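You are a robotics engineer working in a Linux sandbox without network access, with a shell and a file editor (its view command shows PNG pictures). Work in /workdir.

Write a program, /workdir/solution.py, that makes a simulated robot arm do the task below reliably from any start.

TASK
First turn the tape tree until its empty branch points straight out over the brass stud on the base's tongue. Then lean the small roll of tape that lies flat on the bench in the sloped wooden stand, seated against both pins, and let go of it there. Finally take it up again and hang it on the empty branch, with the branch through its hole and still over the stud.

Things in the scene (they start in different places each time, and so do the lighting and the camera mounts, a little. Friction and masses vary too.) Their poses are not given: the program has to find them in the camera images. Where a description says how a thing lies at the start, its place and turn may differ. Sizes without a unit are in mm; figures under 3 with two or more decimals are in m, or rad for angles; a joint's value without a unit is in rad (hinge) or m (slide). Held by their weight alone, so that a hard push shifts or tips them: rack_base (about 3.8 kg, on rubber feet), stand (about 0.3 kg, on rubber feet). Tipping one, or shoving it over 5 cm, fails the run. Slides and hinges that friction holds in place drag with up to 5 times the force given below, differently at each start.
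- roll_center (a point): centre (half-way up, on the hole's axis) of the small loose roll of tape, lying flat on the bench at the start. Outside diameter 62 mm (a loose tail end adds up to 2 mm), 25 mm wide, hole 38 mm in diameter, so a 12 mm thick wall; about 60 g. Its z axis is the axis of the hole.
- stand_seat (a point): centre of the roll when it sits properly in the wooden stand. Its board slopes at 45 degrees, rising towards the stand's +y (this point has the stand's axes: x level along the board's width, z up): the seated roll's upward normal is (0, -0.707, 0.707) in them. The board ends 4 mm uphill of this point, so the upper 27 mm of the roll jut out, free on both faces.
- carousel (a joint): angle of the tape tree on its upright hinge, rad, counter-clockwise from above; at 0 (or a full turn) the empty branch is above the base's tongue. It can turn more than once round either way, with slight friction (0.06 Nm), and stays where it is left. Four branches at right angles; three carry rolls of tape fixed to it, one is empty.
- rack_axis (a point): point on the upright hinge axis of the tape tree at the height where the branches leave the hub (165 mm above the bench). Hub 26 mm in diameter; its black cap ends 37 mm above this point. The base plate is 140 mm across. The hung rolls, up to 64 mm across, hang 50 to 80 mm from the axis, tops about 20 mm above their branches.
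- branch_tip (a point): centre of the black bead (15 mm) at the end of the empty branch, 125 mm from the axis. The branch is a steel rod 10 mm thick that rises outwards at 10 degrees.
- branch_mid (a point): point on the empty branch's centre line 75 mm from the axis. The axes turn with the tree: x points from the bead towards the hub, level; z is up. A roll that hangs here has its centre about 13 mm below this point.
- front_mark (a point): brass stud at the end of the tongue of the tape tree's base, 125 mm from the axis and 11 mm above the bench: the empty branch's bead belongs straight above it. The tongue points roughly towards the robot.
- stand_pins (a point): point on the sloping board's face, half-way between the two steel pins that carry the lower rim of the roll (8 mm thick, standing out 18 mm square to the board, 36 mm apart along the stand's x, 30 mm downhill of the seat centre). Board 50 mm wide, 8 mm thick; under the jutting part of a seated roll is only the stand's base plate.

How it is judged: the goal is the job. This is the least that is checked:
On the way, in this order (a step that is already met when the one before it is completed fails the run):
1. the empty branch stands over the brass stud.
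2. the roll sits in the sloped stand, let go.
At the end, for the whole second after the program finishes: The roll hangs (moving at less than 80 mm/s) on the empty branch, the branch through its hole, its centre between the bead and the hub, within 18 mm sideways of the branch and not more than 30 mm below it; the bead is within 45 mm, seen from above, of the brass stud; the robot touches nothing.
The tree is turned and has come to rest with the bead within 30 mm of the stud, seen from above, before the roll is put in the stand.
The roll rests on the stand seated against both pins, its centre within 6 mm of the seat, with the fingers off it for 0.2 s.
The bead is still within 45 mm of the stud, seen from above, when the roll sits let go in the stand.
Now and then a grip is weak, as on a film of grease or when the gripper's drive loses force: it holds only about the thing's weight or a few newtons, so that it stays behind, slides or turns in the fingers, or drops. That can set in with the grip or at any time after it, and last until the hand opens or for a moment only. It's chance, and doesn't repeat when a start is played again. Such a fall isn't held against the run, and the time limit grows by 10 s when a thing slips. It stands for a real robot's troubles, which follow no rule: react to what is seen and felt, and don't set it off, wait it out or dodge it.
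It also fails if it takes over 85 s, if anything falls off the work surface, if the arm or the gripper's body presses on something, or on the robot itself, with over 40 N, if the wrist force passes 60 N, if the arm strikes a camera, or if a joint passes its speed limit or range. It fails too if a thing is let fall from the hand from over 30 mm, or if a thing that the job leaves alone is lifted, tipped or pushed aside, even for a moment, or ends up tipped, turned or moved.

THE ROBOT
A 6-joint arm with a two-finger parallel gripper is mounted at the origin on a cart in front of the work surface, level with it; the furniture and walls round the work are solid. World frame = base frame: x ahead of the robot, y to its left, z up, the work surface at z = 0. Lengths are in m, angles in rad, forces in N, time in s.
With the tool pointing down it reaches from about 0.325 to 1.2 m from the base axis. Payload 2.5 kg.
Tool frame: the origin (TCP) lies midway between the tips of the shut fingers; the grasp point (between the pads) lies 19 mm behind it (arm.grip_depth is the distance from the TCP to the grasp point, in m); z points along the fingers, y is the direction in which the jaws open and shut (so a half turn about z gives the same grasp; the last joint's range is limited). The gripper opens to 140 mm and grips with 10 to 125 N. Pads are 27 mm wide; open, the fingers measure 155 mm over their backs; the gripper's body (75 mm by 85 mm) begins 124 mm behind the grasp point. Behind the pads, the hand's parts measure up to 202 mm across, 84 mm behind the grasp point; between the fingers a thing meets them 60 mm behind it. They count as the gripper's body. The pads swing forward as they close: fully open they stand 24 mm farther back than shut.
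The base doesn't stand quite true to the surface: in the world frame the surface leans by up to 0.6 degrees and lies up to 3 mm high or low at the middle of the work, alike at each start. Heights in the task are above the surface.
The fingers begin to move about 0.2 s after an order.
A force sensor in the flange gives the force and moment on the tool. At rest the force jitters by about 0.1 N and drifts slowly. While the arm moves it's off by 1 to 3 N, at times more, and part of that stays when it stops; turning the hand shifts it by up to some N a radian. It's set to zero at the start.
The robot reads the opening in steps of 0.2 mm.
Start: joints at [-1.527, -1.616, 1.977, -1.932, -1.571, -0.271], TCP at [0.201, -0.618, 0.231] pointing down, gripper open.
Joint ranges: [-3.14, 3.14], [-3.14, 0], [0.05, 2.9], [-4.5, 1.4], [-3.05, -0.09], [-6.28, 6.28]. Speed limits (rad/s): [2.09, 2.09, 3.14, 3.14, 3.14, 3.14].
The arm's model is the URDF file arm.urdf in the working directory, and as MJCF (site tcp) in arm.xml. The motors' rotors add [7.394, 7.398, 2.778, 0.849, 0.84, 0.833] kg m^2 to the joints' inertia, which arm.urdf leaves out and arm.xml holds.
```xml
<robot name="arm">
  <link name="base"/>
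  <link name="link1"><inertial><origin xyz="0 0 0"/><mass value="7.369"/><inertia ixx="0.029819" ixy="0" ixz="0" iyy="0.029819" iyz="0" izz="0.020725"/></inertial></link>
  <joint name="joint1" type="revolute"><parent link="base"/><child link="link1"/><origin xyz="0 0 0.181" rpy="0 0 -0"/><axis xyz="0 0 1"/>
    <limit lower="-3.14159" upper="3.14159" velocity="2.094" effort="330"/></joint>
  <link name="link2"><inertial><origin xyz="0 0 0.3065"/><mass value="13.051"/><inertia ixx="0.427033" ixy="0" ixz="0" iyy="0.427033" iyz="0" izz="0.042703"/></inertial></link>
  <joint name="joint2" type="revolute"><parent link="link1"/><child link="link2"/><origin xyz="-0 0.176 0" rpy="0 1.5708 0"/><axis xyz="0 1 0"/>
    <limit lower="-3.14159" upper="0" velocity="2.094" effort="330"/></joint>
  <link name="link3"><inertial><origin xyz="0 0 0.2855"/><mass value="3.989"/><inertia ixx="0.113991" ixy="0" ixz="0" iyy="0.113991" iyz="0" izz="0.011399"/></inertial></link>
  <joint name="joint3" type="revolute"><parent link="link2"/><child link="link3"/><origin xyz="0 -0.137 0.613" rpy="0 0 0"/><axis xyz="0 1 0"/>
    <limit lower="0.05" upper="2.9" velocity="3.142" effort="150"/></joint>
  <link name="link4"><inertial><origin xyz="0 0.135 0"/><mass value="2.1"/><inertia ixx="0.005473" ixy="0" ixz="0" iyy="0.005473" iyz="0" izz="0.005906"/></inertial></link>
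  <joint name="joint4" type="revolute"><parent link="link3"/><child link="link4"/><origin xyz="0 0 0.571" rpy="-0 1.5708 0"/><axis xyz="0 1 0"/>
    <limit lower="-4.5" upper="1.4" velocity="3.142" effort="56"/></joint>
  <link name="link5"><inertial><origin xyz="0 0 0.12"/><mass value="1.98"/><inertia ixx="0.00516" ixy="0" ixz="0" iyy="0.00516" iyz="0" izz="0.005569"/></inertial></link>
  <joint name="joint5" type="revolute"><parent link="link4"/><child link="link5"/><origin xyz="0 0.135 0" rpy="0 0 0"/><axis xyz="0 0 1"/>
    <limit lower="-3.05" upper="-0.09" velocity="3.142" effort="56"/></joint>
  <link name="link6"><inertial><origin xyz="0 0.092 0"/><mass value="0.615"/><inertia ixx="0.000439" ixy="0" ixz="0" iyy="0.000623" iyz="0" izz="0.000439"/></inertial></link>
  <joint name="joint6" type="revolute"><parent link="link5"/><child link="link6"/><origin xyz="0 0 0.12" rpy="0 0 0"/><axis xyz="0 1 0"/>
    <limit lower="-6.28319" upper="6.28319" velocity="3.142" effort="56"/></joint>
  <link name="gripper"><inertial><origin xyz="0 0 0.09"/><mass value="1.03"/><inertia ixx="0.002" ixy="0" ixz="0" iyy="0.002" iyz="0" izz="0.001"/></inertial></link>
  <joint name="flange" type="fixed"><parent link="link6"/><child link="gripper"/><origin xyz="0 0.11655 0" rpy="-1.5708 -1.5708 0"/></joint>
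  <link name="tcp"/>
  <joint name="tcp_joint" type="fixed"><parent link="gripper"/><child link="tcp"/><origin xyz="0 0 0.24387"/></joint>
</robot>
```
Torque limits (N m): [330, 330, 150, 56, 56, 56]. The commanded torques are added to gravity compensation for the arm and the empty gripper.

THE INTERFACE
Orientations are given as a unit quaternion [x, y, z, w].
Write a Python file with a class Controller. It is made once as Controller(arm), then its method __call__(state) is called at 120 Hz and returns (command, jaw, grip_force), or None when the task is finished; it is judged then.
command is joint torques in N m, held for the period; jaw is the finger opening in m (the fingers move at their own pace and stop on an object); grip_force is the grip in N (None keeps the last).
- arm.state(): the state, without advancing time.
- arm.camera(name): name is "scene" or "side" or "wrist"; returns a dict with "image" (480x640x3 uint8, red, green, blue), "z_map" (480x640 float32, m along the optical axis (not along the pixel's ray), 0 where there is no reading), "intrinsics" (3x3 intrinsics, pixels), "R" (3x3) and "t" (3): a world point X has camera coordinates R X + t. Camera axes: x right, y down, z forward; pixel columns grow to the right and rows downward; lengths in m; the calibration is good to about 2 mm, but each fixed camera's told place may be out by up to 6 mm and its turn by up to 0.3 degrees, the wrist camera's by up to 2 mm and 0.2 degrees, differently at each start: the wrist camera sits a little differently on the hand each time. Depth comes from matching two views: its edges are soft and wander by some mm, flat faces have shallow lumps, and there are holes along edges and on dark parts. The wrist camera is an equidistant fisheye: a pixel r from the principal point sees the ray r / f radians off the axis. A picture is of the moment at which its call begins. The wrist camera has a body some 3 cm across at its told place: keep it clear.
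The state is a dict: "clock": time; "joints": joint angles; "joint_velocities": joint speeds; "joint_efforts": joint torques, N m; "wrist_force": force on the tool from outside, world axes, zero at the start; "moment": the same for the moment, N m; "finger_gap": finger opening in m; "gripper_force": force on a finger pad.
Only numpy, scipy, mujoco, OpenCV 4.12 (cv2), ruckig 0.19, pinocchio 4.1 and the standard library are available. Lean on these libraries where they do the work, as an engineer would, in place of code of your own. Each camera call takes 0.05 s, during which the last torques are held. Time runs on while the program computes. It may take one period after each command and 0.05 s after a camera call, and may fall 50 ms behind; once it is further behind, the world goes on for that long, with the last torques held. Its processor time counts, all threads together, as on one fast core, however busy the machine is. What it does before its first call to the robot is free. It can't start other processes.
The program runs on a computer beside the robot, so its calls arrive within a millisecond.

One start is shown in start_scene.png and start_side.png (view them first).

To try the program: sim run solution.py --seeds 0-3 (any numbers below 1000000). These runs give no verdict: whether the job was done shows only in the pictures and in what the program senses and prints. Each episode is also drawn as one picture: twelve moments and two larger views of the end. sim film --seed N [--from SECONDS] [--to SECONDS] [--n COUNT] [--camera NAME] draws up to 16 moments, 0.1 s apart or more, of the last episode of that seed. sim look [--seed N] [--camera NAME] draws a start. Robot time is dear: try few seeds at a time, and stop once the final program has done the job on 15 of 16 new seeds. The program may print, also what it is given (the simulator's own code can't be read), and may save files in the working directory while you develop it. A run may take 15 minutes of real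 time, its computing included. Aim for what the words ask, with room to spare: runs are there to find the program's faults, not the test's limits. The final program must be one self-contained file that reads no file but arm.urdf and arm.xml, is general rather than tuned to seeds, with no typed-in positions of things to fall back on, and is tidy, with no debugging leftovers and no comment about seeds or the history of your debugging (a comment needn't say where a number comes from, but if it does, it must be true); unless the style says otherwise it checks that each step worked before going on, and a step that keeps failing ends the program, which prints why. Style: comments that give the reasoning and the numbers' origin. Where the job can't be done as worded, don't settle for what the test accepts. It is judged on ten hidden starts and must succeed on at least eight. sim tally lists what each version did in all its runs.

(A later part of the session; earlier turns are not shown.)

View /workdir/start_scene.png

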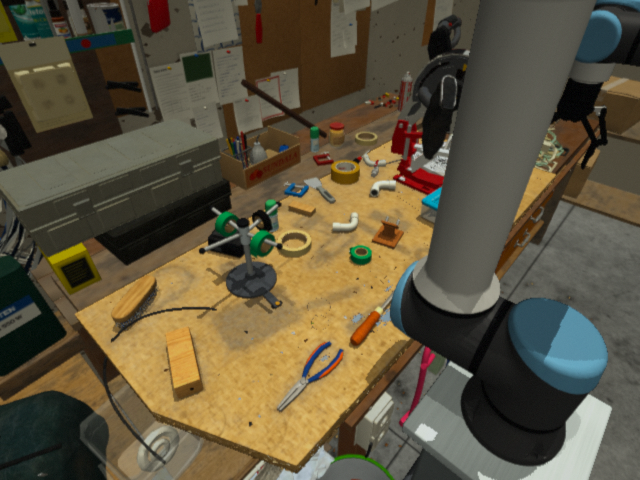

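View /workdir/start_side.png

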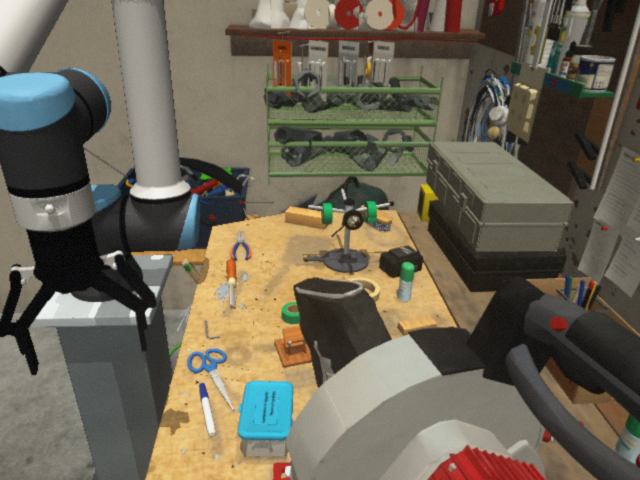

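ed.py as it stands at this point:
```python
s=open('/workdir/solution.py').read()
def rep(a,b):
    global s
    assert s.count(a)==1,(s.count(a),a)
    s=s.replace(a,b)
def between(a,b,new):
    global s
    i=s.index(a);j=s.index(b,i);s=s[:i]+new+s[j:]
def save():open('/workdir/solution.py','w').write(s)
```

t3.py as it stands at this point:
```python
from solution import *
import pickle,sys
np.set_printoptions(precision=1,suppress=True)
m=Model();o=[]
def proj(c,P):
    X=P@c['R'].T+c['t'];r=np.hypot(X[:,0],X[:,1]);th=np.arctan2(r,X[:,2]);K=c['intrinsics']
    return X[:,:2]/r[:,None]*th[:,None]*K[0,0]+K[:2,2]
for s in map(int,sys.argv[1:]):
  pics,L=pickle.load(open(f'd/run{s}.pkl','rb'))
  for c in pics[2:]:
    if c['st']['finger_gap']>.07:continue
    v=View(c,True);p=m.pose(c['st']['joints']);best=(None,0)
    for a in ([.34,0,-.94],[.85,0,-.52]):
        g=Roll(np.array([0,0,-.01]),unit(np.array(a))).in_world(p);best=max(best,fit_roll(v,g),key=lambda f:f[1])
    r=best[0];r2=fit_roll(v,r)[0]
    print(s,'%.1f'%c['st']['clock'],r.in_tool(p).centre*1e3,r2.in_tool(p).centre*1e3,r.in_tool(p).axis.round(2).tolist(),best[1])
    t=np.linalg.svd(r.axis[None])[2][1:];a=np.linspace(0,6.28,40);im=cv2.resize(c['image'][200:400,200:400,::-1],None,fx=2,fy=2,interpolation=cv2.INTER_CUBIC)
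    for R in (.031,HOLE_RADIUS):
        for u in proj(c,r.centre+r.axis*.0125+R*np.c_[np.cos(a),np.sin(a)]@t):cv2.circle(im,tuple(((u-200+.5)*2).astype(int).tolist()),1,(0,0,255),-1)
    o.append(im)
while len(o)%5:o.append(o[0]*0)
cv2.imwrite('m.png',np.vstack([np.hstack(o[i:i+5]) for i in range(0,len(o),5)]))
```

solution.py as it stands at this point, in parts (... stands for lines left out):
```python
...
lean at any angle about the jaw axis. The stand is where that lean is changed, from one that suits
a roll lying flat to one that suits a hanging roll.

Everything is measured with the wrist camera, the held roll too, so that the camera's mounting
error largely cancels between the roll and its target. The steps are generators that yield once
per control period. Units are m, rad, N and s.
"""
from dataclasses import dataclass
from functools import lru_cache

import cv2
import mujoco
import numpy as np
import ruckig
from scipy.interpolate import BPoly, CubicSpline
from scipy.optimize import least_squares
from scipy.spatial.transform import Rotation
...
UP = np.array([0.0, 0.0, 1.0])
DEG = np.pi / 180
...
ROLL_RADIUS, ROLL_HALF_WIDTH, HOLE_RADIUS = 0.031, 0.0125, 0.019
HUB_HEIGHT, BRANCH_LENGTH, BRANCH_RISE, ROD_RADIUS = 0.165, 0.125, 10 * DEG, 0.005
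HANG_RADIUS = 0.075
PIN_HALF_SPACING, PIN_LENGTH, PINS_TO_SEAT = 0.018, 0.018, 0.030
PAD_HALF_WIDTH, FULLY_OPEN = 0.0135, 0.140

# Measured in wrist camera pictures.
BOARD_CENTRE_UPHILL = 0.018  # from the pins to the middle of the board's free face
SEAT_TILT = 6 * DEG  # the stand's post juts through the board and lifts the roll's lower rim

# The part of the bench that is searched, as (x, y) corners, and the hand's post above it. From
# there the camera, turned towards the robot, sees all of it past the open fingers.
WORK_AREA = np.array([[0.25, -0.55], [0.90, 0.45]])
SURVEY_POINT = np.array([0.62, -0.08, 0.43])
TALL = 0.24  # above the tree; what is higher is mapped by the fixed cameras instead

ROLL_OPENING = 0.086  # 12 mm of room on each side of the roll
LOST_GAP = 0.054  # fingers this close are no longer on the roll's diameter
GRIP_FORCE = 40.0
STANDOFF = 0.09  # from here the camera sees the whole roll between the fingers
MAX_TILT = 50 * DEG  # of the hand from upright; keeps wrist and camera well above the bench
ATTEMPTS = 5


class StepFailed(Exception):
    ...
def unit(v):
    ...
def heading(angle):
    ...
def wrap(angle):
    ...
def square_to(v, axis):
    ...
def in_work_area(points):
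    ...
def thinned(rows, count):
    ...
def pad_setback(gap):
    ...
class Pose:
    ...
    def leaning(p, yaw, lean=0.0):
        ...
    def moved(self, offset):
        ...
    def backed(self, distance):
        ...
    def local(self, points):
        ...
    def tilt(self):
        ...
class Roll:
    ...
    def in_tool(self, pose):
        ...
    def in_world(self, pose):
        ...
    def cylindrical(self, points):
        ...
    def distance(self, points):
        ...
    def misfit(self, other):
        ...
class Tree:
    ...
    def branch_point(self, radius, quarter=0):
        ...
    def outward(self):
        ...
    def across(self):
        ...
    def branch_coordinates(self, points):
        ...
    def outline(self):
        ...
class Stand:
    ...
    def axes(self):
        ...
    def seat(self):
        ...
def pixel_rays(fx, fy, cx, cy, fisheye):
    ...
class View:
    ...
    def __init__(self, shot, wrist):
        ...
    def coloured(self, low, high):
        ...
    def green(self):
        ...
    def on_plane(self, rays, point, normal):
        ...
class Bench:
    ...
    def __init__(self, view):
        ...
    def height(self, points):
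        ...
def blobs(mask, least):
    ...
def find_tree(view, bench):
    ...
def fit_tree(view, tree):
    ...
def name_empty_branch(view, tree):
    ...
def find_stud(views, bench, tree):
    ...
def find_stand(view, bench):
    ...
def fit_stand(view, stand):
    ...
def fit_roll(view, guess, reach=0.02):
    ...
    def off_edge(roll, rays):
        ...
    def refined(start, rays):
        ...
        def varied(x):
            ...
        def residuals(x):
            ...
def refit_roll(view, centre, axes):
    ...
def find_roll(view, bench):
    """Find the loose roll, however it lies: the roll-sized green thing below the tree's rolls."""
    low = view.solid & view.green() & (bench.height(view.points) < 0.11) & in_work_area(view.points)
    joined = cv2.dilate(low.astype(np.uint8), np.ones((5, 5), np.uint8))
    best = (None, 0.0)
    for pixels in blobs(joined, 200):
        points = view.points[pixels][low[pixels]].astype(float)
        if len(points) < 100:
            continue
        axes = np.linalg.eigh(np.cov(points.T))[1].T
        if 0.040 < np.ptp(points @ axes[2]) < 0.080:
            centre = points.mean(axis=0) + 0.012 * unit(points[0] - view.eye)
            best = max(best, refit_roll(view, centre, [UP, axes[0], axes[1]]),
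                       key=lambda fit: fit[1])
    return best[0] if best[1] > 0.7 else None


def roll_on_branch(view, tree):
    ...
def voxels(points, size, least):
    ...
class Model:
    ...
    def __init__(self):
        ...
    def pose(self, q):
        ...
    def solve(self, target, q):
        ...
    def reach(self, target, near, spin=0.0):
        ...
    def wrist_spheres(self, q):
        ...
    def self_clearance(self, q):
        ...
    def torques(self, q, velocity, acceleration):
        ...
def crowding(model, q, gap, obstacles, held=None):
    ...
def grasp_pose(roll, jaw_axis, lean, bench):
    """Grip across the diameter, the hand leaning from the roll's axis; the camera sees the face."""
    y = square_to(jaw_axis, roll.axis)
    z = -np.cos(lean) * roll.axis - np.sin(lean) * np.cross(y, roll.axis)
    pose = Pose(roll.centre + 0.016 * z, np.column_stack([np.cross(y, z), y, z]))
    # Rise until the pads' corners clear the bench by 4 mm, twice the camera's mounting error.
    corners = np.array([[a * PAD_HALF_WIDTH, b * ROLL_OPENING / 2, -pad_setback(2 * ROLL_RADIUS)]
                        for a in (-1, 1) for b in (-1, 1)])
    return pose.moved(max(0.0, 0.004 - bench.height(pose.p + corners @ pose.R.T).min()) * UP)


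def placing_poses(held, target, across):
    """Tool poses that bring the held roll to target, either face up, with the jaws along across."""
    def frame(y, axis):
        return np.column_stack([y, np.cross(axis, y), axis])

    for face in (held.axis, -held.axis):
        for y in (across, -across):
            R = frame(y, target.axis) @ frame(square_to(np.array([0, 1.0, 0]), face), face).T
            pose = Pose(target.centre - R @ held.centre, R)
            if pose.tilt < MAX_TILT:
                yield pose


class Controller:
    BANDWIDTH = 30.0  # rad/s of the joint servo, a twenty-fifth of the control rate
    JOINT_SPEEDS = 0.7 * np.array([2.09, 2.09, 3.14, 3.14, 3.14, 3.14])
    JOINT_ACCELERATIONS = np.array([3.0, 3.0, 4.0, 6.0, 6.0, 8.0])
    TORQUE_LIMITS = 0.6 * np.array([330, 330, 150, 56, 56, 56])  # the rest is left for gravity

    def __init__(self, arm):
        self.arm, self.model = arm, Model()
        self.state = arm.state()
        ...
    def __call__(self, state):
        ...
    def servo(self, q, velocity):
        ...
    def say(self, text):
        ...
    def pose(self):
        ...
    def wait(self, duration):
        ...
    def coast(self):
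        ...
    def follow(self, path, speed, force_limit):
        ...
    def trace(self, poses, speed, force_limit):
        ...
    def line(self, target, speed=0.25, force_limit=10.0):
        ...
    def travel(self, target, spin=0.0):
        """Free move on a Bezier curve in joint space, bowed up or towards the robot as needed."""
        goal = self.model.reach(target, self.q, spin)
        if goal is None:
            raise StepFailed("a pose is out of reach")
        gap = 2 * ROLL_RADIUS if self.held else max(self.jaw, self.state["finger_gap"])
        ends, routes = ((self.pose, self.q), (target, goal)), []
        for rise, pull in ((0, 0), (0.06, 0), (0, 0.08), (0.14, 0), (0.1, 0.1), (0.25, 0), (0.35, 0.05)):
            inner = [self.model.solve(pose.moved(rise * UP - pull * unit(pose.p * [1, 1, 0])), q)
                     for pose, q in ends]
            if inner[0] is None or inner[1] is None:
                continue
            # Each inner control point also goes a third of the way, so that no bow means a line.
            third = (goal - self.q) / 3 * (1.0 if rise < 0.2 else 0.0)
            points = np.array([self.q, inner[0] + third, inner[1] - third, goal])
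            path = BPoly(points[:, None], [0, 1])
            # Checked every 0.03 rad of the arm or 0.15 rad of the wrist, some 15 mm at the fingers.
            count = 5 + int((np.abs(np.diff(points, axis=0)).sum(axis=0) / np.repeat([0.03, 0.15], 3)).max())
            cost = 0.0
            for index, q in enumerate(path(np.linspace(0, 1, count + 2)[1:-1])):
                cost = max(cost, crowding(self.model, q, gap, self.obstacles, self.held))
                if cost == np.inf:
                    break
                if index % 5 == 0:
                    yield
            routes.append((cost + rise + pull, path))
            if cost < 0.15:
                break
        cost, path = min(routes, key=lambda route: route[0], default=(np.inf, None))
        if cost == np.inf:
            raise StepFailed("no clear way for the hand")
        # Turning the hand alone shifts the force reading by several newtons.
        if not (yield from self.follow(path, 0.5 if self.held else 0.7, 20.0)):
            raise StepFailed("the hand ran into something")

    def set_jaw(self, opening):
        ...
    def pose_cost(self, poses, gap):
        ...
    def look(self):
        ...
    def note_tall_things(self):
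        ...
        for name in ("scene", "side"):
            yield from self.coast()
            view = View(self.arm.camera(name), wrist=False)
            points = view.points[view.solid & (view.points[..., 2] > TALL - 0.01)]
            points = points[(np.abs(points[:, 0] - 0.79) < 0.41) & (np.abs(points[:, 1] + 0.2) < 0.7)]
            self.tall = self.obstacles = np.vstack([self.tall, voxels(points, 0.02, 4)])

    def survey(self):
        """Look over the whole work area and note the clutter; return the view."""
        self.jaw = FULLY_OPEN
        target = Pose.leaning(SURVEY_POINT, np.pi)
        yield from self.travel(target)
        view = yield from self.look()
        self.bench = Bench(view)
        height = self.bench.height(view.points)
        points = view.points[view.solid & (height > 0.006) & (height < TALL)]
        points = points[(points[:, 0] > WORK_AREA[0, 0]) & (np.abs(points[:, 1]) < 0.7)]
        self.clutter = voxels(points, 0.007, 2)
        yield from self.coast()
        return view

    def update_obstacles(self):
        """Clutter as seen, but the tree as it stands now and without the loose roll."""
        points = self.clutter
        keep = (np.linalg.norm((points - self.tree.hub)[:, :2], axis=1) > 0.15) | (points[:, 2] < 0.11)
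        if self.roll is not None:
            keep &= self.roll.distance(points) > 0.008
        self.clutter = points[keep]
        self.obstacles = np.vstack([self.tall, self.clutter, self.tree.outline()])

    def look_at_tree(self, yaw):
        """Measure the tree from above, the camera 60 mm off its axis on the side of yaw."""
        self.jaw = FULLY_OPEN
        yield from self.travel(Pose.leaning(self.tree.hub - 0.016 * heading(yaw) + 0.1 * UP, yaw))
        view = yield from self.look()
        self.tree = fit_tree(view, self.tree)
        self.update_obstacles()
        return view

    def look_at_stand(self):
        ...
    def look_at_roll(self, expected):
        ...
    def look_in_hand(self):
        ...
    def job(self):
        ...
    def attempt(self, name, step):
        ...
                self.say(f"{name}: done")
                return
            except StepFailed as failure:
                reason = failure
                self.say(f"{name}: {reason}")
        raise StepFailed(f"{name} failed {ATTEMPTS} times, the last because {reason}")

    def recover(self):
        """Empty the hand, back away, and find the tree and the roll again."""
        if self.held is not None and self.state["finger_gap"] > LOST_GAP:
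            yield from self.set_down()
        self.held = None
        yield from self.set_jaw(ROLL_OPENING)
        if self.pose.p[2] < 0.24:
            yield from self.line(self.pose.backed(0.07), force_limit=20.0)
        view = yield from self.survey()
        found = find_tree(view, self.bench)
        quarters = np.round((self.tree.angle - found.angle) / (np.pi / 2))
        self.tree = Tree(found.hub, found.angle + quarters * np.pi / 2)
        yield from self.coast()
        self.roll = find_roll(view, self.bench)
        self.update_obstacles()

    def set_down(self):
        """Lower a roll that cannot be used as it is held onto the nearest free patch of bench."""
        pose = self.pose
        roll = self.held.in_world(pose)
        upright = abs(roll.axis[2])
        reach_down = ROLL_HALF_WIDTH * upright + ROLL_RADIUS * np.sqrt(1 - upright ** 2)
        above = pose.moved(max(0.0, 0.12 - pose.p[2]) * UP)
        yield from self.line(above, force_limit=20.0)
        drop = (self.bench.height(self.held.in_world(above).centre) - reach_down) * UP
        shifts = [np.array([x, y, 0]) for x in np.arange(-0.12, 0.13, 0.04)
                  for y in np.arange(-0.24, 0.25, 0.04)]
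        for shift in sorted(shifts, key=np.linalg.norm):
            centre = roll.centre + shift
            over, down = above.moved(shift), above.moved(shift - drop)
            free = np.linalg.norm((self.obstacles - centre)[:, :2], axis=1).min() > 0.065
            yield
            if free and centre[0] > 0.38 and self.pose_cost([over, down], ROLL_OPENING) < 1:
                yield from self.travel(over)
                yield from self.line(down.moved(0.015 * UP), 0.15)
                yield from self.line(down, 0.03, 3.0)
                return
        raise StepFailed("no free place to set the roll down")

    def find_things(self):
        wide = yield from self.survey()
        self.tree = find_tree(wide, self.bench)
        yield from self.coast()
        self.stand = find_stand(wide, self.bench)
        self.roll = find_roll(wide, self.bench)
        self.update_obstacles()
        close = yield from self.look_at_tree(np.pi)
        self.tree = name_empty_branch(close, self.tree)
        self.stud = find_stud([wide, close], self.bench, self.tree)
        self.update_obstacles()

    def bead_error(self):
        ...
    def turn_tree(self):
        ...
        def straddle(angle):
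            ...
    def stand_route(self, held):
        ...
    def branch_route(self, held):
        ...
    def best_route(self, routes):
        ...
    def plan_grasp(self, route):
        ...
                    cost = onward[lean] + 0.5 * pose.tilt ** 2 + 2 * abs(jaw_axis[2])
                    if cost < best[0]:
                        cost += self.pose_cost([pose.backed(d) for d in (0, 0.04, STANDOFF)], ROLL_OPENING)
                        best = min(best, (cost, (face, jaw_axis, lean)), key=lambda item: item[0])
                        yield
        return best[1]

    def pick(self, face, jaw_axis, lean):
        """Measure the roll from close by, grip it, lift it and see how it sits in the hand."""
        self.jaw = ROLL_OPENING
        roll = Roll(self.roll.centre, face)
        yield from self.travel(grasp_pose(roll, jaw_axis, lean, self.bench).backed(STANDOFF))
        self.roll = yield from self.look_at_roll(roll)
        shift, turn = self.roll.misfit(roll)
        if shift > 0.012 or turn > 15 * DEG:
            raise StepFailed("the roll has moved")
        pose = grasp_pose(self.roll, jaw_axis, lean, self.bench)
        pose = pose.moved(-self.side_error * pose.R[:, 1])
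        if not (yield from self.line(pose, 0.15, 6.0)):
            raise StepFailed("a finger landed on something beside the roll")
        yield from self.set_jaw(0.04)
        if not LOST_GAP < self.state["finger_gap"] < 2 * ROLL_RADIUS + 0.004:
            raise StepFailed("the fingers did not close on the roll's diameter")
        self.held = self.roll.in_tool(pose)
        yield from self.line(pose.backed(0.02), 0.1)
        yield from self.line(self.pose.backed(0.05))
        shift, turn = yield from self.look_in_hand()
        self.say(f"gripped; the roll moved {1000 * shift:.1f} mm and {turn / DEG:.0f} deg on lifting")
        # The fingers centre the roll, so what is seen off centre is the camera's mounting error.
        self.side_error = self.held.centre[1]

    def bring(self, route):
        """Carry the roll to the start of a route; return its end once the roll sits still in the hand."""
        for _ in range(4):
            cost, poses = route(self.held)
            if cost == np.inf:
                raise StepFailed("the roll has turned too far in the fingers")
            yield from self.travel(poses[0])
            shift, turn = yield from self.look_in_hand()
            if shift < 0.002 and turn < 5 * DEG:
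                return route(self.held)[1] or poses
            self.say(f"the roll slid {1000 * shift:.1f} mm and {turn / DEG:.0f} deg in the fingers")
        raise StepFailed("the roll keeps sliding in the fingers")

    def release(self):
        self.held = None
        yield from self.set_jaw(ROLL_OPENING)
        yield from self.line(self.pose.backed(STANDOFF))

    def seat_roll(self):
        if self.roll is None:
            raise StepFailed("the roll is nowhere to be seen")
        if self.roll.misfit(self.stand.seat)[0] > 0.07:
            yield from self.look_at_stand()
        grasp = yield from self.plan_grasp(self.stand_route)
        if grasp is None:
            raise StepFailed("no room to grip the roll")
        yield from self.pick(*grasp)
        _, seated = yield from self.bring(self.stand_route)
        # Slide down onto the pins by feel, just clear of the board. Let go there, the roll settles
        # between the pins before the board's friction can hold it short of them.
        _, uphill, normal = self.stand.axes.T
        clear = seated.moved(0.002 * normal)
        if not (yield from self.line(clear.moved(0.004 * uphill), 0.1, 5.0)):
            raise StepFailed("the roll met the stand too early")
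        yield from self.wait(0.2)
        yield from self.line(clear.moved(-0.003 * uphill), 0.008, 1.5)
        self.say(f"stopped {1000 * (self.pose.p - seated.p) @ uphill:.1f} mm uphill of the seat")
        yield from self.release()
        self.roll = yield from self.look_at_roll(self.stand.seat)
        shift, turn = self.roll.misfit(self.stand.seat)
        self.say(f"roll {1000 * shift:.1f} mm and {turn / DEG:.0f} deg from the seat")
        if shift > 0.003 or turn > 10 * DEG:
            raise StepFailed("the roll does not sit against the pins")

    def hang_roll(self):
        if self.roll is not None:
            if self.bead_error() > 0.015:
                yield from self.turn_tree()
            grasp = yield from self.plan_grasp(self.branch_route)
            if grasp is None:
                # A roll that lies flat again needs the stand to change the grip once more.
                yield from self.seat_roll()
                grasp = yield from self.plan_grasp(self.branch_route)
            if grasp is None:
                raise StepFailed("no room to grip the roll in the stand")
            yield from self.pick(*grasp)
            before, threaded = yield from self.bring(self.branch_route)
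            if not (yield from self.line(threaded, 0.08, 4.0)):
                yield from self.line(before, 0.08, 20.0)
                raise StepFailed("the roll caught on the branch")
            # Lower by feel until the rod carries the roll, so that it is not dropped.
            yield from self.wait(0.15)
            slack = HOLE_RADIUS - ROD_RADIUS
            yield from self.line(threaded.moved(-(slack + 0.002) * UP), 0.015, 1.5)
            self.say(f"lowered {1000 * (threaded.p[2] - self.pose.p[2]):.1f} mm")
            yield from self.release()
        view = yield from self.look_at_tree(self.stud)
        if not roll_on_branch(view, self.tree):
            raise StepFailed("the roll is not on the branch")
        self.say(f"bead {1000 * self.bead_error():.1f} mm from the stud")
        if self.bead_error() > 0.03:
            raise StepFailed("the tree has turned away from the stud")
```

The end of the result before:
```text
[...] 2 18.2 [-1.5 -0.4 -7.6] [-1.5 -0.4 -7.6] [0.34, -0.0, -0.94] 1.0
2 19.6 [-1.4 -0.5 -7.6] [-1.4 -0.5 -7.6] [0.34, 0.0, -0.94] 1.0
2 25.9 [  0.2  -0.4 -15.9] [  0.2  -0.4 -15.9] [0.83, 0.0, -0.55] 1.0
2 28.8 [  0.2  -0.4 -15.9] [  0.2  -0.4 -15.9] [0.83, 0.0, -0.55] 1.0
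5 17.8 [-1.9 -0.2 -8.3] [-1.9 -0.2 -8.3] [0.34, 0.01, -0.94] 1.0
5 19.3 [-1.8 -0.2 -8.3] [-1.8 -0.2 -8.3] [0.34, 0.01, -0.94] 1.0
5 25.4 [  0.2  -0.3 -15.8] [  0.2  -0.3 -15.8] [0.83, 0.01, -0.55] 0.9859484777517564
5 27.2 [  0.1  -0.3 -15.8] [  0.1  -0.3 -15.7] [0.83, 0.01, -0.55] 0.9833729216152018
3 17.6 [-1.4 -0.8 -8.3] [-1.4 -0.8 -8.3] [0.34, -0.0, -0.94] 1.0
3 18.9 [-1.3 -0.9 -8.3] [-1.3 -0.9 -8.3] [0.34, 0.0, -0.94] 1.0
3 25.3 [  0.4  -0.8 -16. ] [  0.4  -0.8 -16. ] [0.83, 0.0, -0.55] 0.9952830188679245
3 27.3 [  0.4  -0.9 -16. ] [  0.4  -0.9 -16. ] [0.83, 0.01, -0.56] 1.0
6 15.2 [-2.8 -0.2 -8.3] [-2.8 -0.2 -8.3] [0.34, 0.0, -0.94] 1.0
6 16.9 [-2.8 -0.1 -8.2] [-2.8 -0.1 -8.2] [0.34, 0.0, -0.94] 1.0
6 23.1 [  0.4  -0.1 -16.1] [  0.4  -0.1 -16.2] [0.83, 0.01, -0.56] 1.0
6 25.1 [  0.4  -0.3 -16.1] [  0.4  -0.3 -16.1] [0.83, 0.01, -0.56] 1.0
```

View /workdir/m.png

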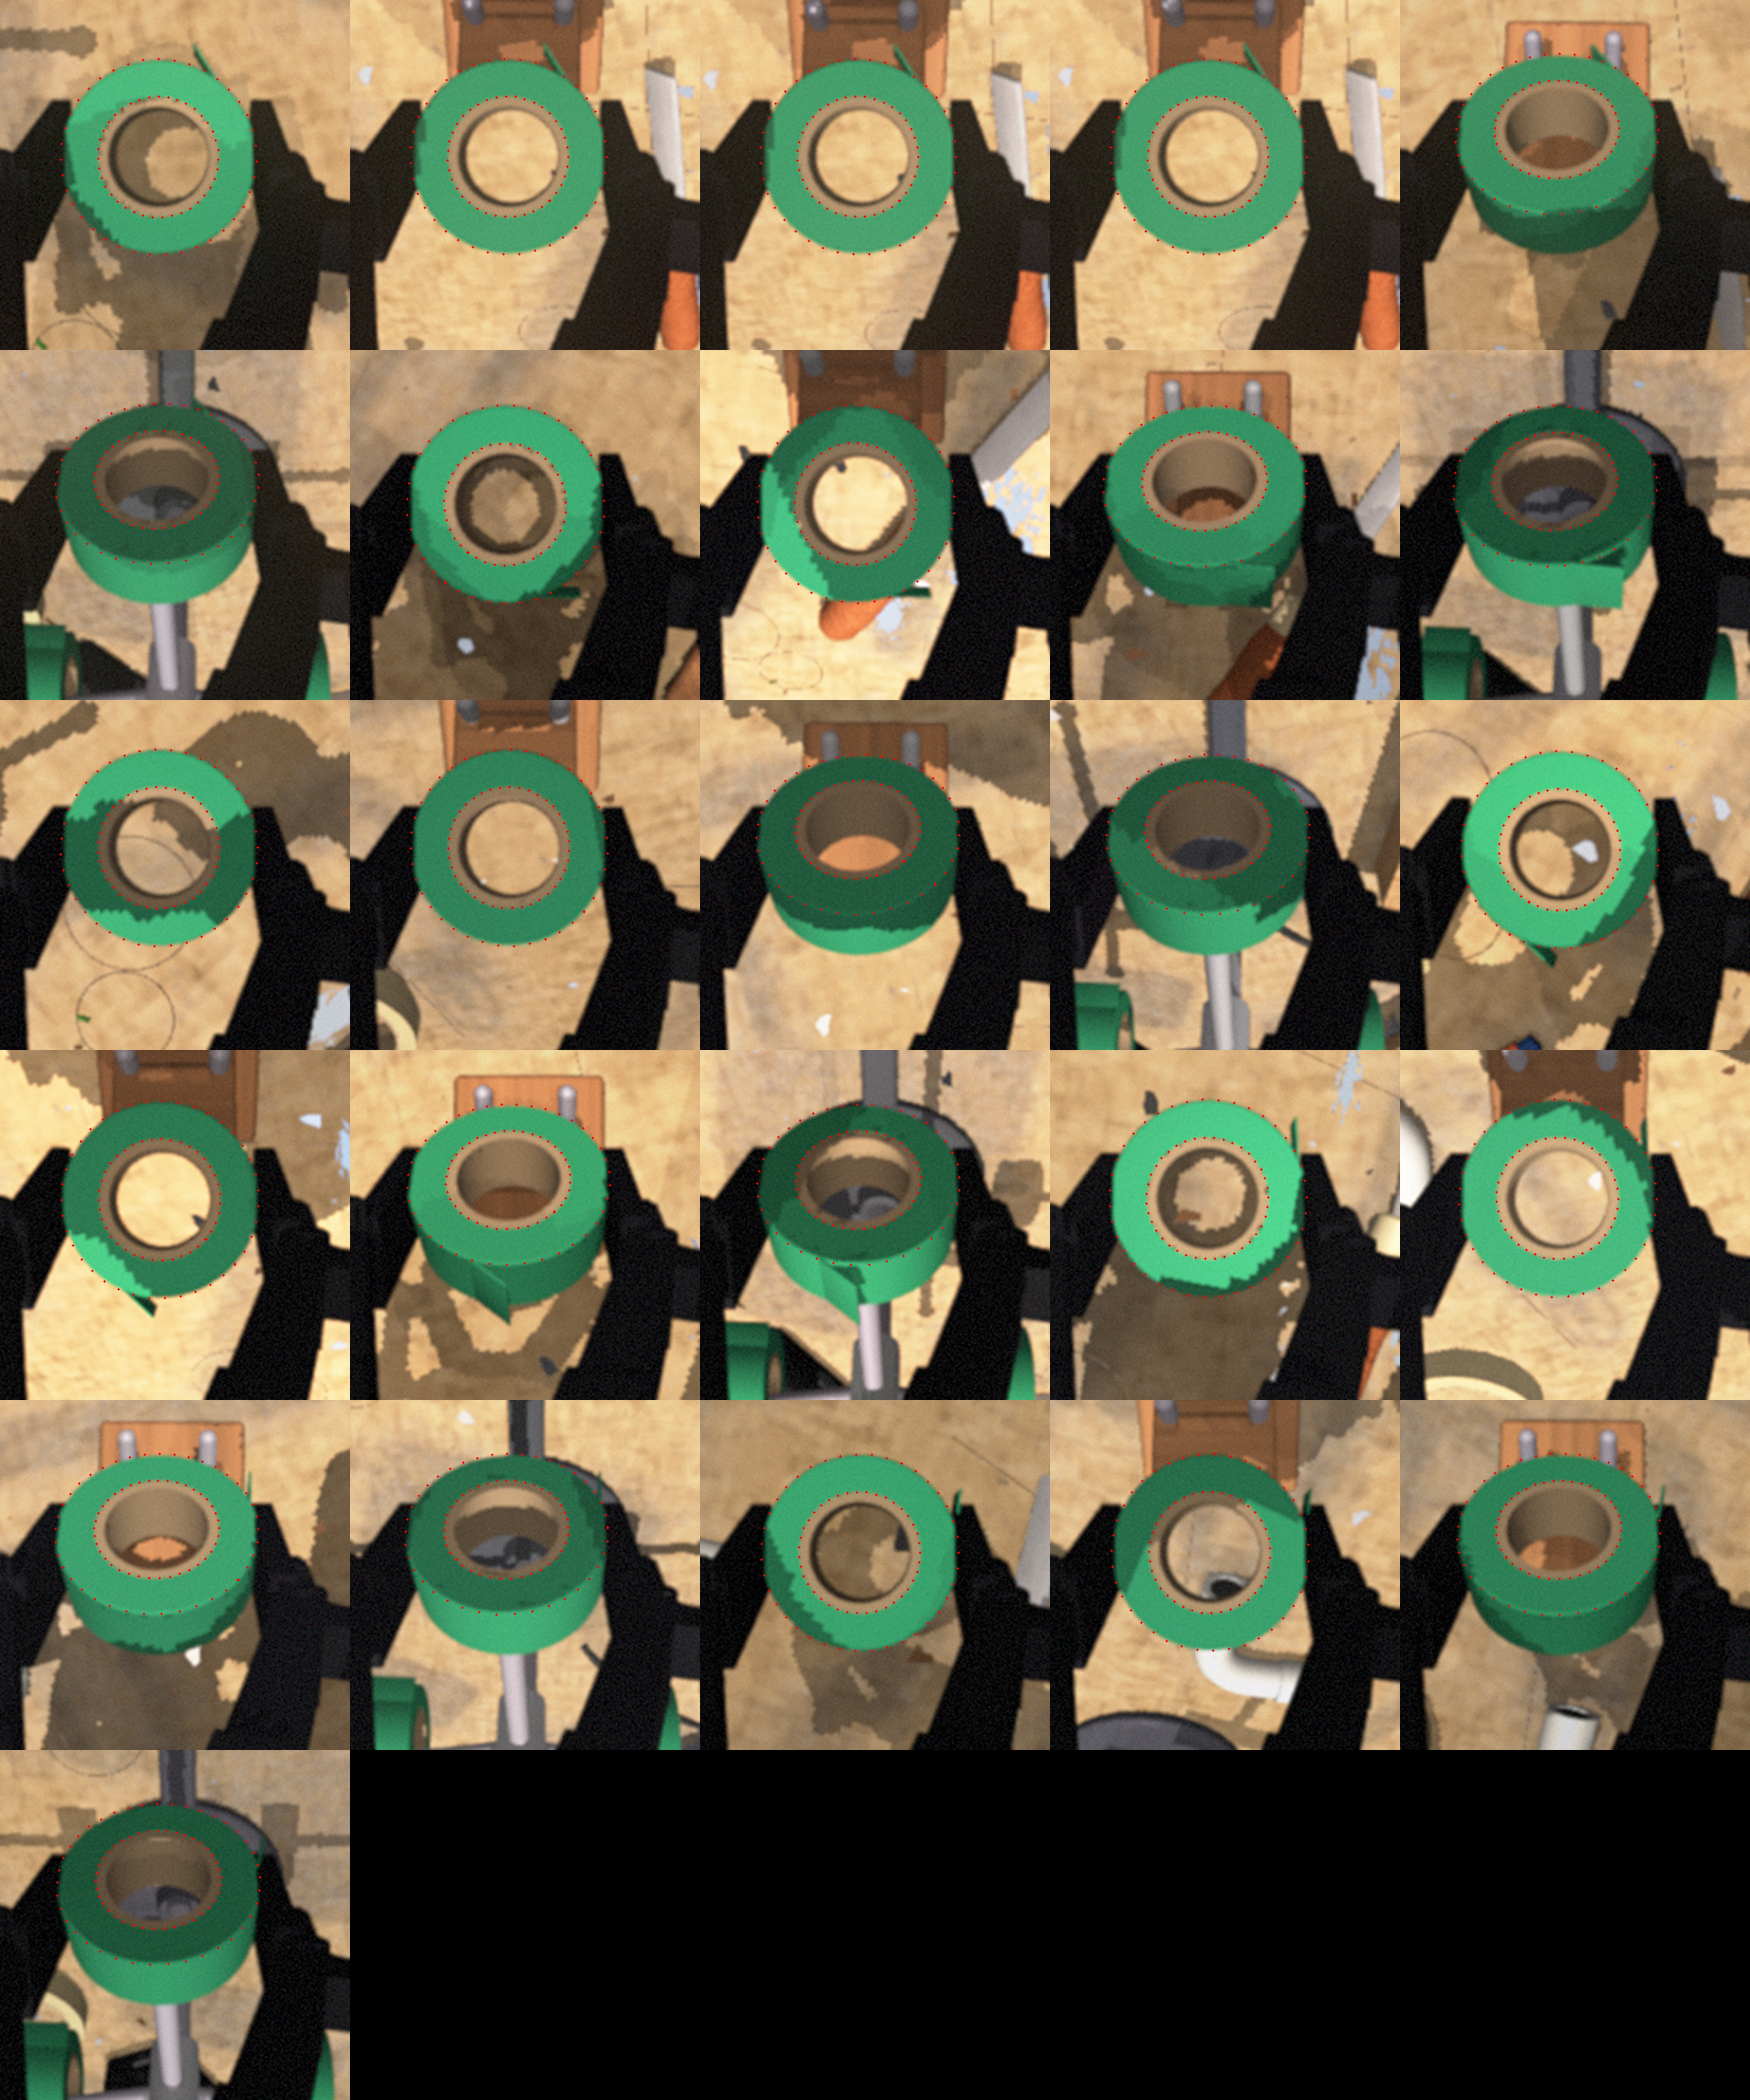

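```bash
cd /workdir; python3 - <<'E'
from ed import *
rep("from dataclasses import","from contextlib import suppress\nfrom dataclasses import")
rep("[[0.25, -0.55], [0.90, 0.45]]","[[0.25, -0.60], [0.97, 0.56]]")
rep('''SURVEY_POINT = np.array([0.62, -0.08, 0.43])
''','''SURVEY_POINT = np.array([0.62, -0.08, 0.43])
SEARCH_SHIFTS = np.array([[0, 0.4, 0], [0.22, 0.1, 0], [0, -0.22, 0]])  # to see behind things
''')
rep('''LOST_GAP = 0.054  # fingers this close are no longer on the roll's diameter
''','''LOST_GAP = 0.055  # fingers this close are no longer on the diameter (a good grip reads 59-61 mm)
GRIP_OPENING = 0.051  # little travel past the roll, so that one that slips is not squirted away
''')
rep('''    pose = Pose(roll.centre + 0.016 * z, np.column_stack([np.cross(y, z), y, z]))
''','''    # From the rim the pads can reach well past the centre. From the face the line of contact runs
    # along the pad, and would leave it at the side if it were set so deep.
    depth = 0.026 if lean > 45 * DEG else 0.016
    pose = Pose(roll.centre + depth * z, np.column_stack([np.cross(y, z), y, z]))
''')
rep('''            best = max(best, refit_roll(view, centre, [UP, axes[0], axes[1]]),
                       key=lambda fit: fit[1])
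''','''            # The blob's longest extent is a diameter, so the axis is square to it.
            level = unit(np.cross(axes[2], UP))
            starts = [np.sin(a) * level + np.cos(a) * np.cross(level, axes[2])
                      for a in np.array([0, 90, 45, -45]) * DEG]
            best = max(best, refit_roll(view, centre, starts), key=lambda fit: fit[1])
''')
between("        for rise, pull in","            if inner[0] is None",'''        for rise, pull, back in self.BOWS:
            inner = [self.model.solve(pose.backed(back).moved(rise * UP - pull * unit(pose.p * [1, 1, 0])), q)
                     for pose, q in ends]
''')
between("            # Each inner control point also","            points = np.array([self.q",'''            # The inner control points also go a third of the way, unless the bow is a steep one.
            third = (goal - self.q) / 3 if rise + back < 0.2 else 0.0
''')
rep("cost + rise + pull, path","cost + rise + pull + back, path")
rep('''# the rest is left for gravity
''','''# the rest is left for gravity
    # Detours for free moves, shortest first: (up, towards the robot, back along the fingers).
    BOWS = ((0, 0, 0), (0.06, 0, 0), (0, 0.08, 0), (0.14, 0, 0), (0.1, 0.1, 0), (0.25, 0, 0),
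            (0.1, 0, 0.15), (0.35, 0.05, 0))
''')
between("    def survey(self):","    def update_obstacles",'''    def survey(self, shift=0.0):
        """Look down over the work area and note the clutter; return the view."""
        self.jaw = FULLY_OPEN
        yield from self.travel(Pose.leaning(SURVEY_POINT + shift, np.pi))
        view = yield from self.look()
        if not np.any(shift):
            self.bench, self.clutter = Bench(view), np.zeros((0, 3))
        self.note_clutter(view)
        yield from self.coast()
        return view

    def note_clutter(self, view):
        height = self.bench.height(view.points)
        points = view.points[view.solid & (height > 0.006) & (height < TALL)]
        points = points[(points[:, 0] > WORK_AREA[0, 0]) & (np.abs(points[:, 1]) < 0.7)]
        self.clutter = voxels(np.vstack([self.clutter, voxels(points, 0.007, 2)]), 0.007, 1)

''')
between("    def recover(self):","    def set_down",'''    def recover(self):
        """Empty the hand, back away, and find the things again."""
        if self.holding():
            with suppress(StepFailed):
                yield from self.put_in_stand()
        if self.holding():
            yield from self.set_down()
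        self.held = None
        yield from self.set_jaw(ROLL_OPENING)
        if self.pose.p[2] < TALL:
            with suppress(StepFailed):
                yield from self.line(self.pose.backed(0.07), force_limit=20.0)
        wide = yield from self.survey()
        found = find_tree(wide, self.bench)
        quarters = np.round((self.tree.angle - found.angle) / (np.pi / 2))
        self.tree = Tree(found.hub, found.angle + quarters * np.pi / 2)
        self.roll = None
        self.update_obstacles()
        close = yield from self.look_at_tree(np.pi)
        with suppress(StepFailed):  # with the roll already hung, no branch is empty
            self.tree = name_empty_branch(close, self.tree)
        if not roll_on_branch(close, self.tree):
            yield from self.locate_roll([close, wide])
        with suppress(StepFailed):  # the roll may cover the board
            if self.roll is not None and self.roll.misfit(self.stand.seat)[0] > 0.07:
                self.stand = find_stand(wide, self.bench)

    def locate_roll(self, views):
        """Find the loose roll in these views or, failing that, from other posts."""
        shifts = list(SEARCH_SHIFTS)
        while views or shifts:
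            view = views.pop(0) if views else (yield from self.survey(shifts.pop(0)))
            yield from self.coast()
            self.roll = find_roll(view, self.bench)
            self.update_obstacles()
            if self.roll is not None:
                return
        raise StepFailed("the roll is nowhere to be seen")

    def holding(self):
        return self.held is not None and self.state["finger_gap"] > LOST_GAP

''')
rep('''        self.roll = find_roll(wide, self.bench)
        self.update_obstacles()
        close''','''        self.update_obstacles()
        close''')
rep('''        self.stud = find_stud([wide, close], self.bench, self.tree)
        self.update_obstacles()
''','''        yield from self.locate_roll([wide, close])
        self.stud = find_stud([wide, close], self.bench, self.tree)
''')
between("    def pick(self","    def bring(",'''    def pick(self, face, jaw_axis, lean):
        """Measure the roll from close by, grip it, and lift it once it is seen to come along."""
        self.jaw = ROLL_OPENING
        self.roll = Roll(self.roll.centre, face)
        yield from self.travel(grasp_pose(self.roll, jaw_axis, lean, self.bench).backed(STANDOFF))
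        for _ in range(3):
            planned = self.roll
            self.roll = yield from self.look_at_roll(planned)
            shift, turn = self.roll.misfit(planned)
            if shift > 0.012 or turn > 15 * DEG:
                raise StepFailed("the roll has moved")
            pose = grasp_pose(self.roll, jaw_axis, lean, self.bench)
            pose = pose.moved(-self.side_error * pose.R[:, 1])
            if (yield from self.grip(pose)):
                yield from self.line(pose.backed(0.07))
                return
            yield from self.release()
        raise StepFailed("the roll keeps staying behind")

    def grip(self, pose):
        """Close on the roll and try the grip with a lift so short that the pads stay on the
        diameter, where they cannot wedge a slipping roll into the stand. Lower it if it slips."""
        if not (yield from self.line(pose, 0.15, 6.0)):
            raise StepFailed("a finger landed on something beside the roll")
        yield from self.set_jaw(GRIP_OPENING)
        if not LOST_GAP < self.state["finger_gap"] < 2 * ROLL_RADIUS + 0.004:
            raise StepFailed("the fingers did not close on the roll's diameter")
        self.held = self.roll.in_tool(pose)
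        expected, lift = self.held.centre, 0.008
        yield from self.line(pose.backed(lift), 0.05)
        _, turn = yield from self.look_in_hand()
        slid = self.held.centre[2] - expected[2]
        if slid > 0.004 or turn > 15 * DEG:
            self.say(f"weak grip: the roll slid {1000 * slid:.0f} mm and turned {turn / DEG:.0f} deg")
            yield from self.line(pose.backed(np.clip(slid, 0, lift)), 0.02, 3.0)
            return False
        # The fingers centre the roll, so what is seen off centre is the camera's mounting error.
        self.side_error = self.held.centre[1]
        return True

''')
between("    def seat_roll(self):","        _, seated =",'''    def seat_roll(self):
        """Take the roll from wherever it lies and leave it seated in the stand."""
        if self.bead_error() > 0.015:
            yield from self.turn_tree()
        if self.roll.misfit(self.stand.seat)[0] > 0.07:
            yield from self.look_at_stand()
        grasp = yield from self.plan_grasp(self.stand_route)
        if grasp is None:
            raise StepFailed("no room to grip the roll")
        yield from self.pick(*grasp)
        yield from self.put_in_stand()

    def put_in_stand(self):
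''')
rep('''    def hang_roll(self):
        if self.roll is not None:
''','''    def hang_roll(self):
        """Thread the roll onto the empty branch, unless a slip has left it there, and check it."""
        if self.roll is not None:
''')
save()
E
cat >> devtail.py <<'E'

INJ=open('/workdir/inj').read().split() if __import__('os').path.exists('/workdir/inj') else []
if INJ:
  _D=Controller
  class Controller(_D):
    # fault injection: "grip-number delay opening duration"
    n=0;t0=None
    def grip(s,p):
        s.n+=1;s.arm_t=s.n==int(INJ[0]);return (yield from super().grip(p))
    def __call__(s,st):
        r=super().__call__(st)
        if r and s.t0 is None and s.held is not None and s.arm_t: s.t0=st['clock']+float(INJ[1])
        if r and s.t0 and s.t0<st['clock']<s.t0+float(INJ[3]):
            if not hasattr(s,'said'):s.said=1;s.say('INJECT at %s'%s.pose.p.round(3))
            return r[0],float(INJ[2]),r[2]
        return r
E
cat > t4.py <<'E'
from solution import *
import solution,pickle
np.set_printoptions(precision=3,suppress=True)
o=solution.refit_roll
def w(v,c,a):
    r=o(v,c,a);print('   ',c,r[0] and r[0].centre,r[0] and r[0].axis,round(r[1],2));return r
solution.refit_roll=w
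for s in range(8):
    pics,L=pickle.load(open(f'd/run{s}.pkl','rb'));v=View(pics[2],True);b=Bench(v);print(s,find_stand(v,b).pins,find_tree(v,b).hub)
    for k in(2,3,-1):print('  view',k);find_roll(View(pics[k],True),b)
E
python3 t4.py; echo "2 2.0 0.066 0.15" > inj; ./go 8-9
```

```text
0 [ 0.555 -0.193  0.042] [0.581 0.114 0.164]
  view 2
    [ 0.54  -0.061  0.011] [ 0.54  -0.061  0.011] [0.001 0.002 1.   ] 0.97
    [ 0.799 -0.084  0.084] [ 0.804 -0.084  0.084] [0.006 1.    0.019] 0.77
  view 3
    [ 0.529 -0.055  0.01 ] [ 0.539 -0.061  0.011] [0.004 0.    1.   ] 0.99
    [ 0.798 -0.079  0.079] [ 0.805 -0.081  0.086] [ 0.448  0.889 -0.098] 0.73
  view -1
    [ 0.799 -0.082  0.081] [ 0.803 -0.084  0.086] [0.574 0.809 0.127] 0.71
1 [ 0.53  -0.381  0.043] [0.568 0.198 0.166]
  view 2
    [ 0.553 -0.102  0.012] [ 0.554 -0.1    0.012] [ 0.001 -0.016  1.   ] 0.97
    [ 0.834 -0.105  0.084] [ 0.84  -0.105  0.085] [0.134 0.989 0.067] 0.76
  view 3
    [ 0.552 -0.097  0.011] [ 0.554 -0.1    0.012] [ 0.    -0.001  1.   ] 0.97
  view -1
2 [ 0.501 -0.296  0.039] [0.596 0.229 0.164]
  view 2
    [ 0.503 -0.001  0.01 ] [ 0.504 -0.     0.009] [ 0.01  -0.002  1.   ] 0.98
    [ 0.815 -0.107  0.08 ] [ 0.821 -0.107  0.083] [-0.159 -0.987 -0.014] 0.69
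  view 3
    [0.503 0.001 0.009] [ 0.503 -0.001  0.009] [ 0.004 -0.003  1.   ] 1.0
  view -1
3 [ 0.539 -0.27   0.041] [0.561 0.191 0.164]
  view 2
    [ 0.432 -0.091  0.01 ] [ 0.433 -0.091  0.01 ] [ 0.012 -0.002  1.   ] 0.97
    [ 0.821 -0.101  0.084] [ 0.824 -0.102  0.083] [-0.145 -0.989  0.004] 0.81
  view 3
    [ 0.433 -0.088  0.011] [ 0.434 -0.091  0.011] [-0.002  0.003  1.   ] 1.0
  view -1
4 [ 0.472 -0.224  0.041] [0.627 0.181 0.164]
  view 2
    [0.55  0.014 0.011] [0.552 0.014 0.011] [-0.005  0.004  1.   ] 0.98
    [ 0.832 -0.126  0.085] [ 0.836 -0.126  0.084] [0.253 0.965 0.075] 0.8
  view 3
    [0.547 0.013 0.011] [0.552 0.014 0.01 ] [-0.004 -0.011  1.   ] 0.98
  view -1
5 [ 0.446 -0.217  0.04 ] [0.629 0.173 0.164]
  view 2
    [0.421 0.012 0.01 ] [0.423 0.012 0.01 ] [-0.001  0.005  1.   ] 0.98
    [ 0.847 -0.038  0.081] [ 0.851 -0.037  0.083] [ 0.112 -0.994  0.   ] 0.75
  view 3
    [0.422 0.015 0.01 ] [0.422 0.012 0.01 ] [0.003 0.    1.   ] 0.99
  view -1
    [ 0.845 -0.032  0.072] [ 0.864 -0.037  0.077] [-0.166 -0.986 -0.018] 0.83
6 [ 0.653 -0.229  0.042] [0.598 0.084 0.165]
  view 2
    [ 0.486 -0.116  0.011] [ 0.488 -0.115  0.011] [0.004 0.002 1.   ] 0.99
    [ 0.769 -0.163  0.085] [ 0.773 -0.164  0.085] [ 0.175  0.984 -0.045] 0.77
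  view 3
    [ 0.487 -0.114  0.012] [ 0.488 -0.114  0.011] [0.    0.006 1.   ] 0.99
  view -1
7 [ 0.413 -0.181  0.04 ] [0.604 0.179 0.164]
  view 2
    [ 0.56  -0.169  0.009] [ 0.559 -0.17   0.009] [-0.014  0.003  1.   ] 0.99
    [ 0.82  -0.093  0.082] [ 0.825 -0.094  0.083] [-0.199 -0.98  -0.002] 0.8
  view 3
    [ 0.557 -0.166  0.008] [ 0.56  -0.171  0.008] [-0.004 -0.008  1.   ] 0.98
  view -1
seed 8: ran (34.57 s)
  peaks (forces smoothed over 0.04 s; joint_speed as a share of its limit): {'wrist_N': 7.23, 'joint_speed': 0.7}
  printed:
      3.6 s  finding the things: done
      9.7 s  bead 1.6 mm from the stud
      9.7 s  turning the tree: done
     11.7 s  pick lean 20 tilt 20 back [-0.1   0.32  0.94] roll [ 0.4105 -0.1064  0.0101] [ 0.01 -0.    1.  ]
     15.6 s  held [-0.0027 -0.0013 -0.008 ] [ 0.34  0.   -0.94] gap 0.0592 F 40.2
     18.3 s  stopped -0.5 mm uphill of the seat
     18.3 s  release F [-0.4  2.3 -0.1]
     19.6 s    in stand axes [-0.   0.3  0.5] [0.01 0.14 0.99]
     19.6 s  roll 0.6 mm and 2 deg from the seat
     19.6 s  seating the roll: done
     19.7 s  pick lean 60 tilt 23 back [0.01 0.39 0.92] roll [ 0.538  -0.3107  0.071 ] [-0.02 -0.6   0.8 ]
     20.8 s    in stand axes [-0.  -0.2  0.1] [0.01 0.14 0.99]
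     22.6 s  weak grip: the roll slid 5 mm and turned 0 deg
     22.8 s  release F [-1.1 -0.3  2.3]
     24.1 s    in stand axes [ 0.  -0.1  0.1] [0.01 0.14 0.99]
     24.1 s  INJECT at [ 0.537 -0.283  0.134]
     26.5 s  held [ 0.0001 -0.0013 -0.0256] [ 0.87 -0.   -0.5 ] gap 0.0599 F 40.2
     31.0 s  lowered 13.2 mm
     31.0 s  release F [-0.8  6.2  1.2]
     33.3 s  bead 1.5 mm from the stud
     33.3 s  hanging the roll: done
    /workdir/d/r_0de6d702.pkl
    gaps [] maxerr [0.0006 0.0004 0.0005 0.001  0.0009 0.0014]
seed 9: ran (40.02 s)
  peaks (forces smoothed over 0.04 s; joint_speed as a share of its limit): {'wrist_N': 7.68, 'joint_speed': 0.7}
  printed:
      3.5 s  finding the things: done
      8.8 s  bead 0.3 mm from the stud
      8.8 s  turning the tree: done
     10.7 s  pick lean 20 tilt 20 back [-0.12  0.31  0.94] roll [ 0.5035 -0.1721  0.012 ] [ 0.   -0.01  1.  ]
     14.3 s  held [-0.0033  0.0002 -0.0068] [ 0.34  0.   -0.94] gap 0.0592 F 40.2
     17.0 s  stopped -0.7 mm uphill of the seat
     17.0 s  release F [-0.1  0.3  0.4]
     18.3 s    in stand axes [0.1 0.1 0.5] [-0.    0.13  0.99]
     18.3 s  roll 0.5 mm and 2 deg from the seat
     18.3 s  seating the roll: done
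     18.5 s  pick lean 60 tilt 23 back [-0.01  0.39  0.92] roll [ 0.6027 -0.3203  0.0714] [ 0.02 -0.61  0.8 ]
     19.5 s    in stand axes [0.1 0.5 0.1] [-0.    0.14  0.99]
     21.9 s  held [-0.0002  0.0002 -0.0254] [ 0.87  0.   -0.5 ] gap 0.0600 F 40.3
     22.9 s  INJECT at [ 0.486 -0.093  0.172]
     23.6 s  hanging the roll: the roll slipped out of the fingers
     27.4 s  pick lean 50 tilt 50 back [-0.27 -0.72  0.64] roll [ 5.364e-01 -5.000e-04  1.190e-02] [ 0. -0.  1.]
     31.5 s  held [-0.0141 -0.     -0.014 ] [ 0.78  0.   -0.63] gap 0.0595 F 40.2
     36.2 s  lowered 14.4 mm
     36.2 s  release F [-3.2 -1.   0.7]
     38.7 s  bead 0.3 mm from the stud
     38.7 s  hanging the roll: done
    /workdir/d/r_9bcc4ce1.pkl
    gaps [] maxerr [0.0006 0.0005 0.0007 0.0011 0.0008 0.0015]
seed 8 drawn, picture: /workdir/pics/film_29_8.png
seed 9 drawn, picture: /workdir/pics/film_29_9.png
2 run
```

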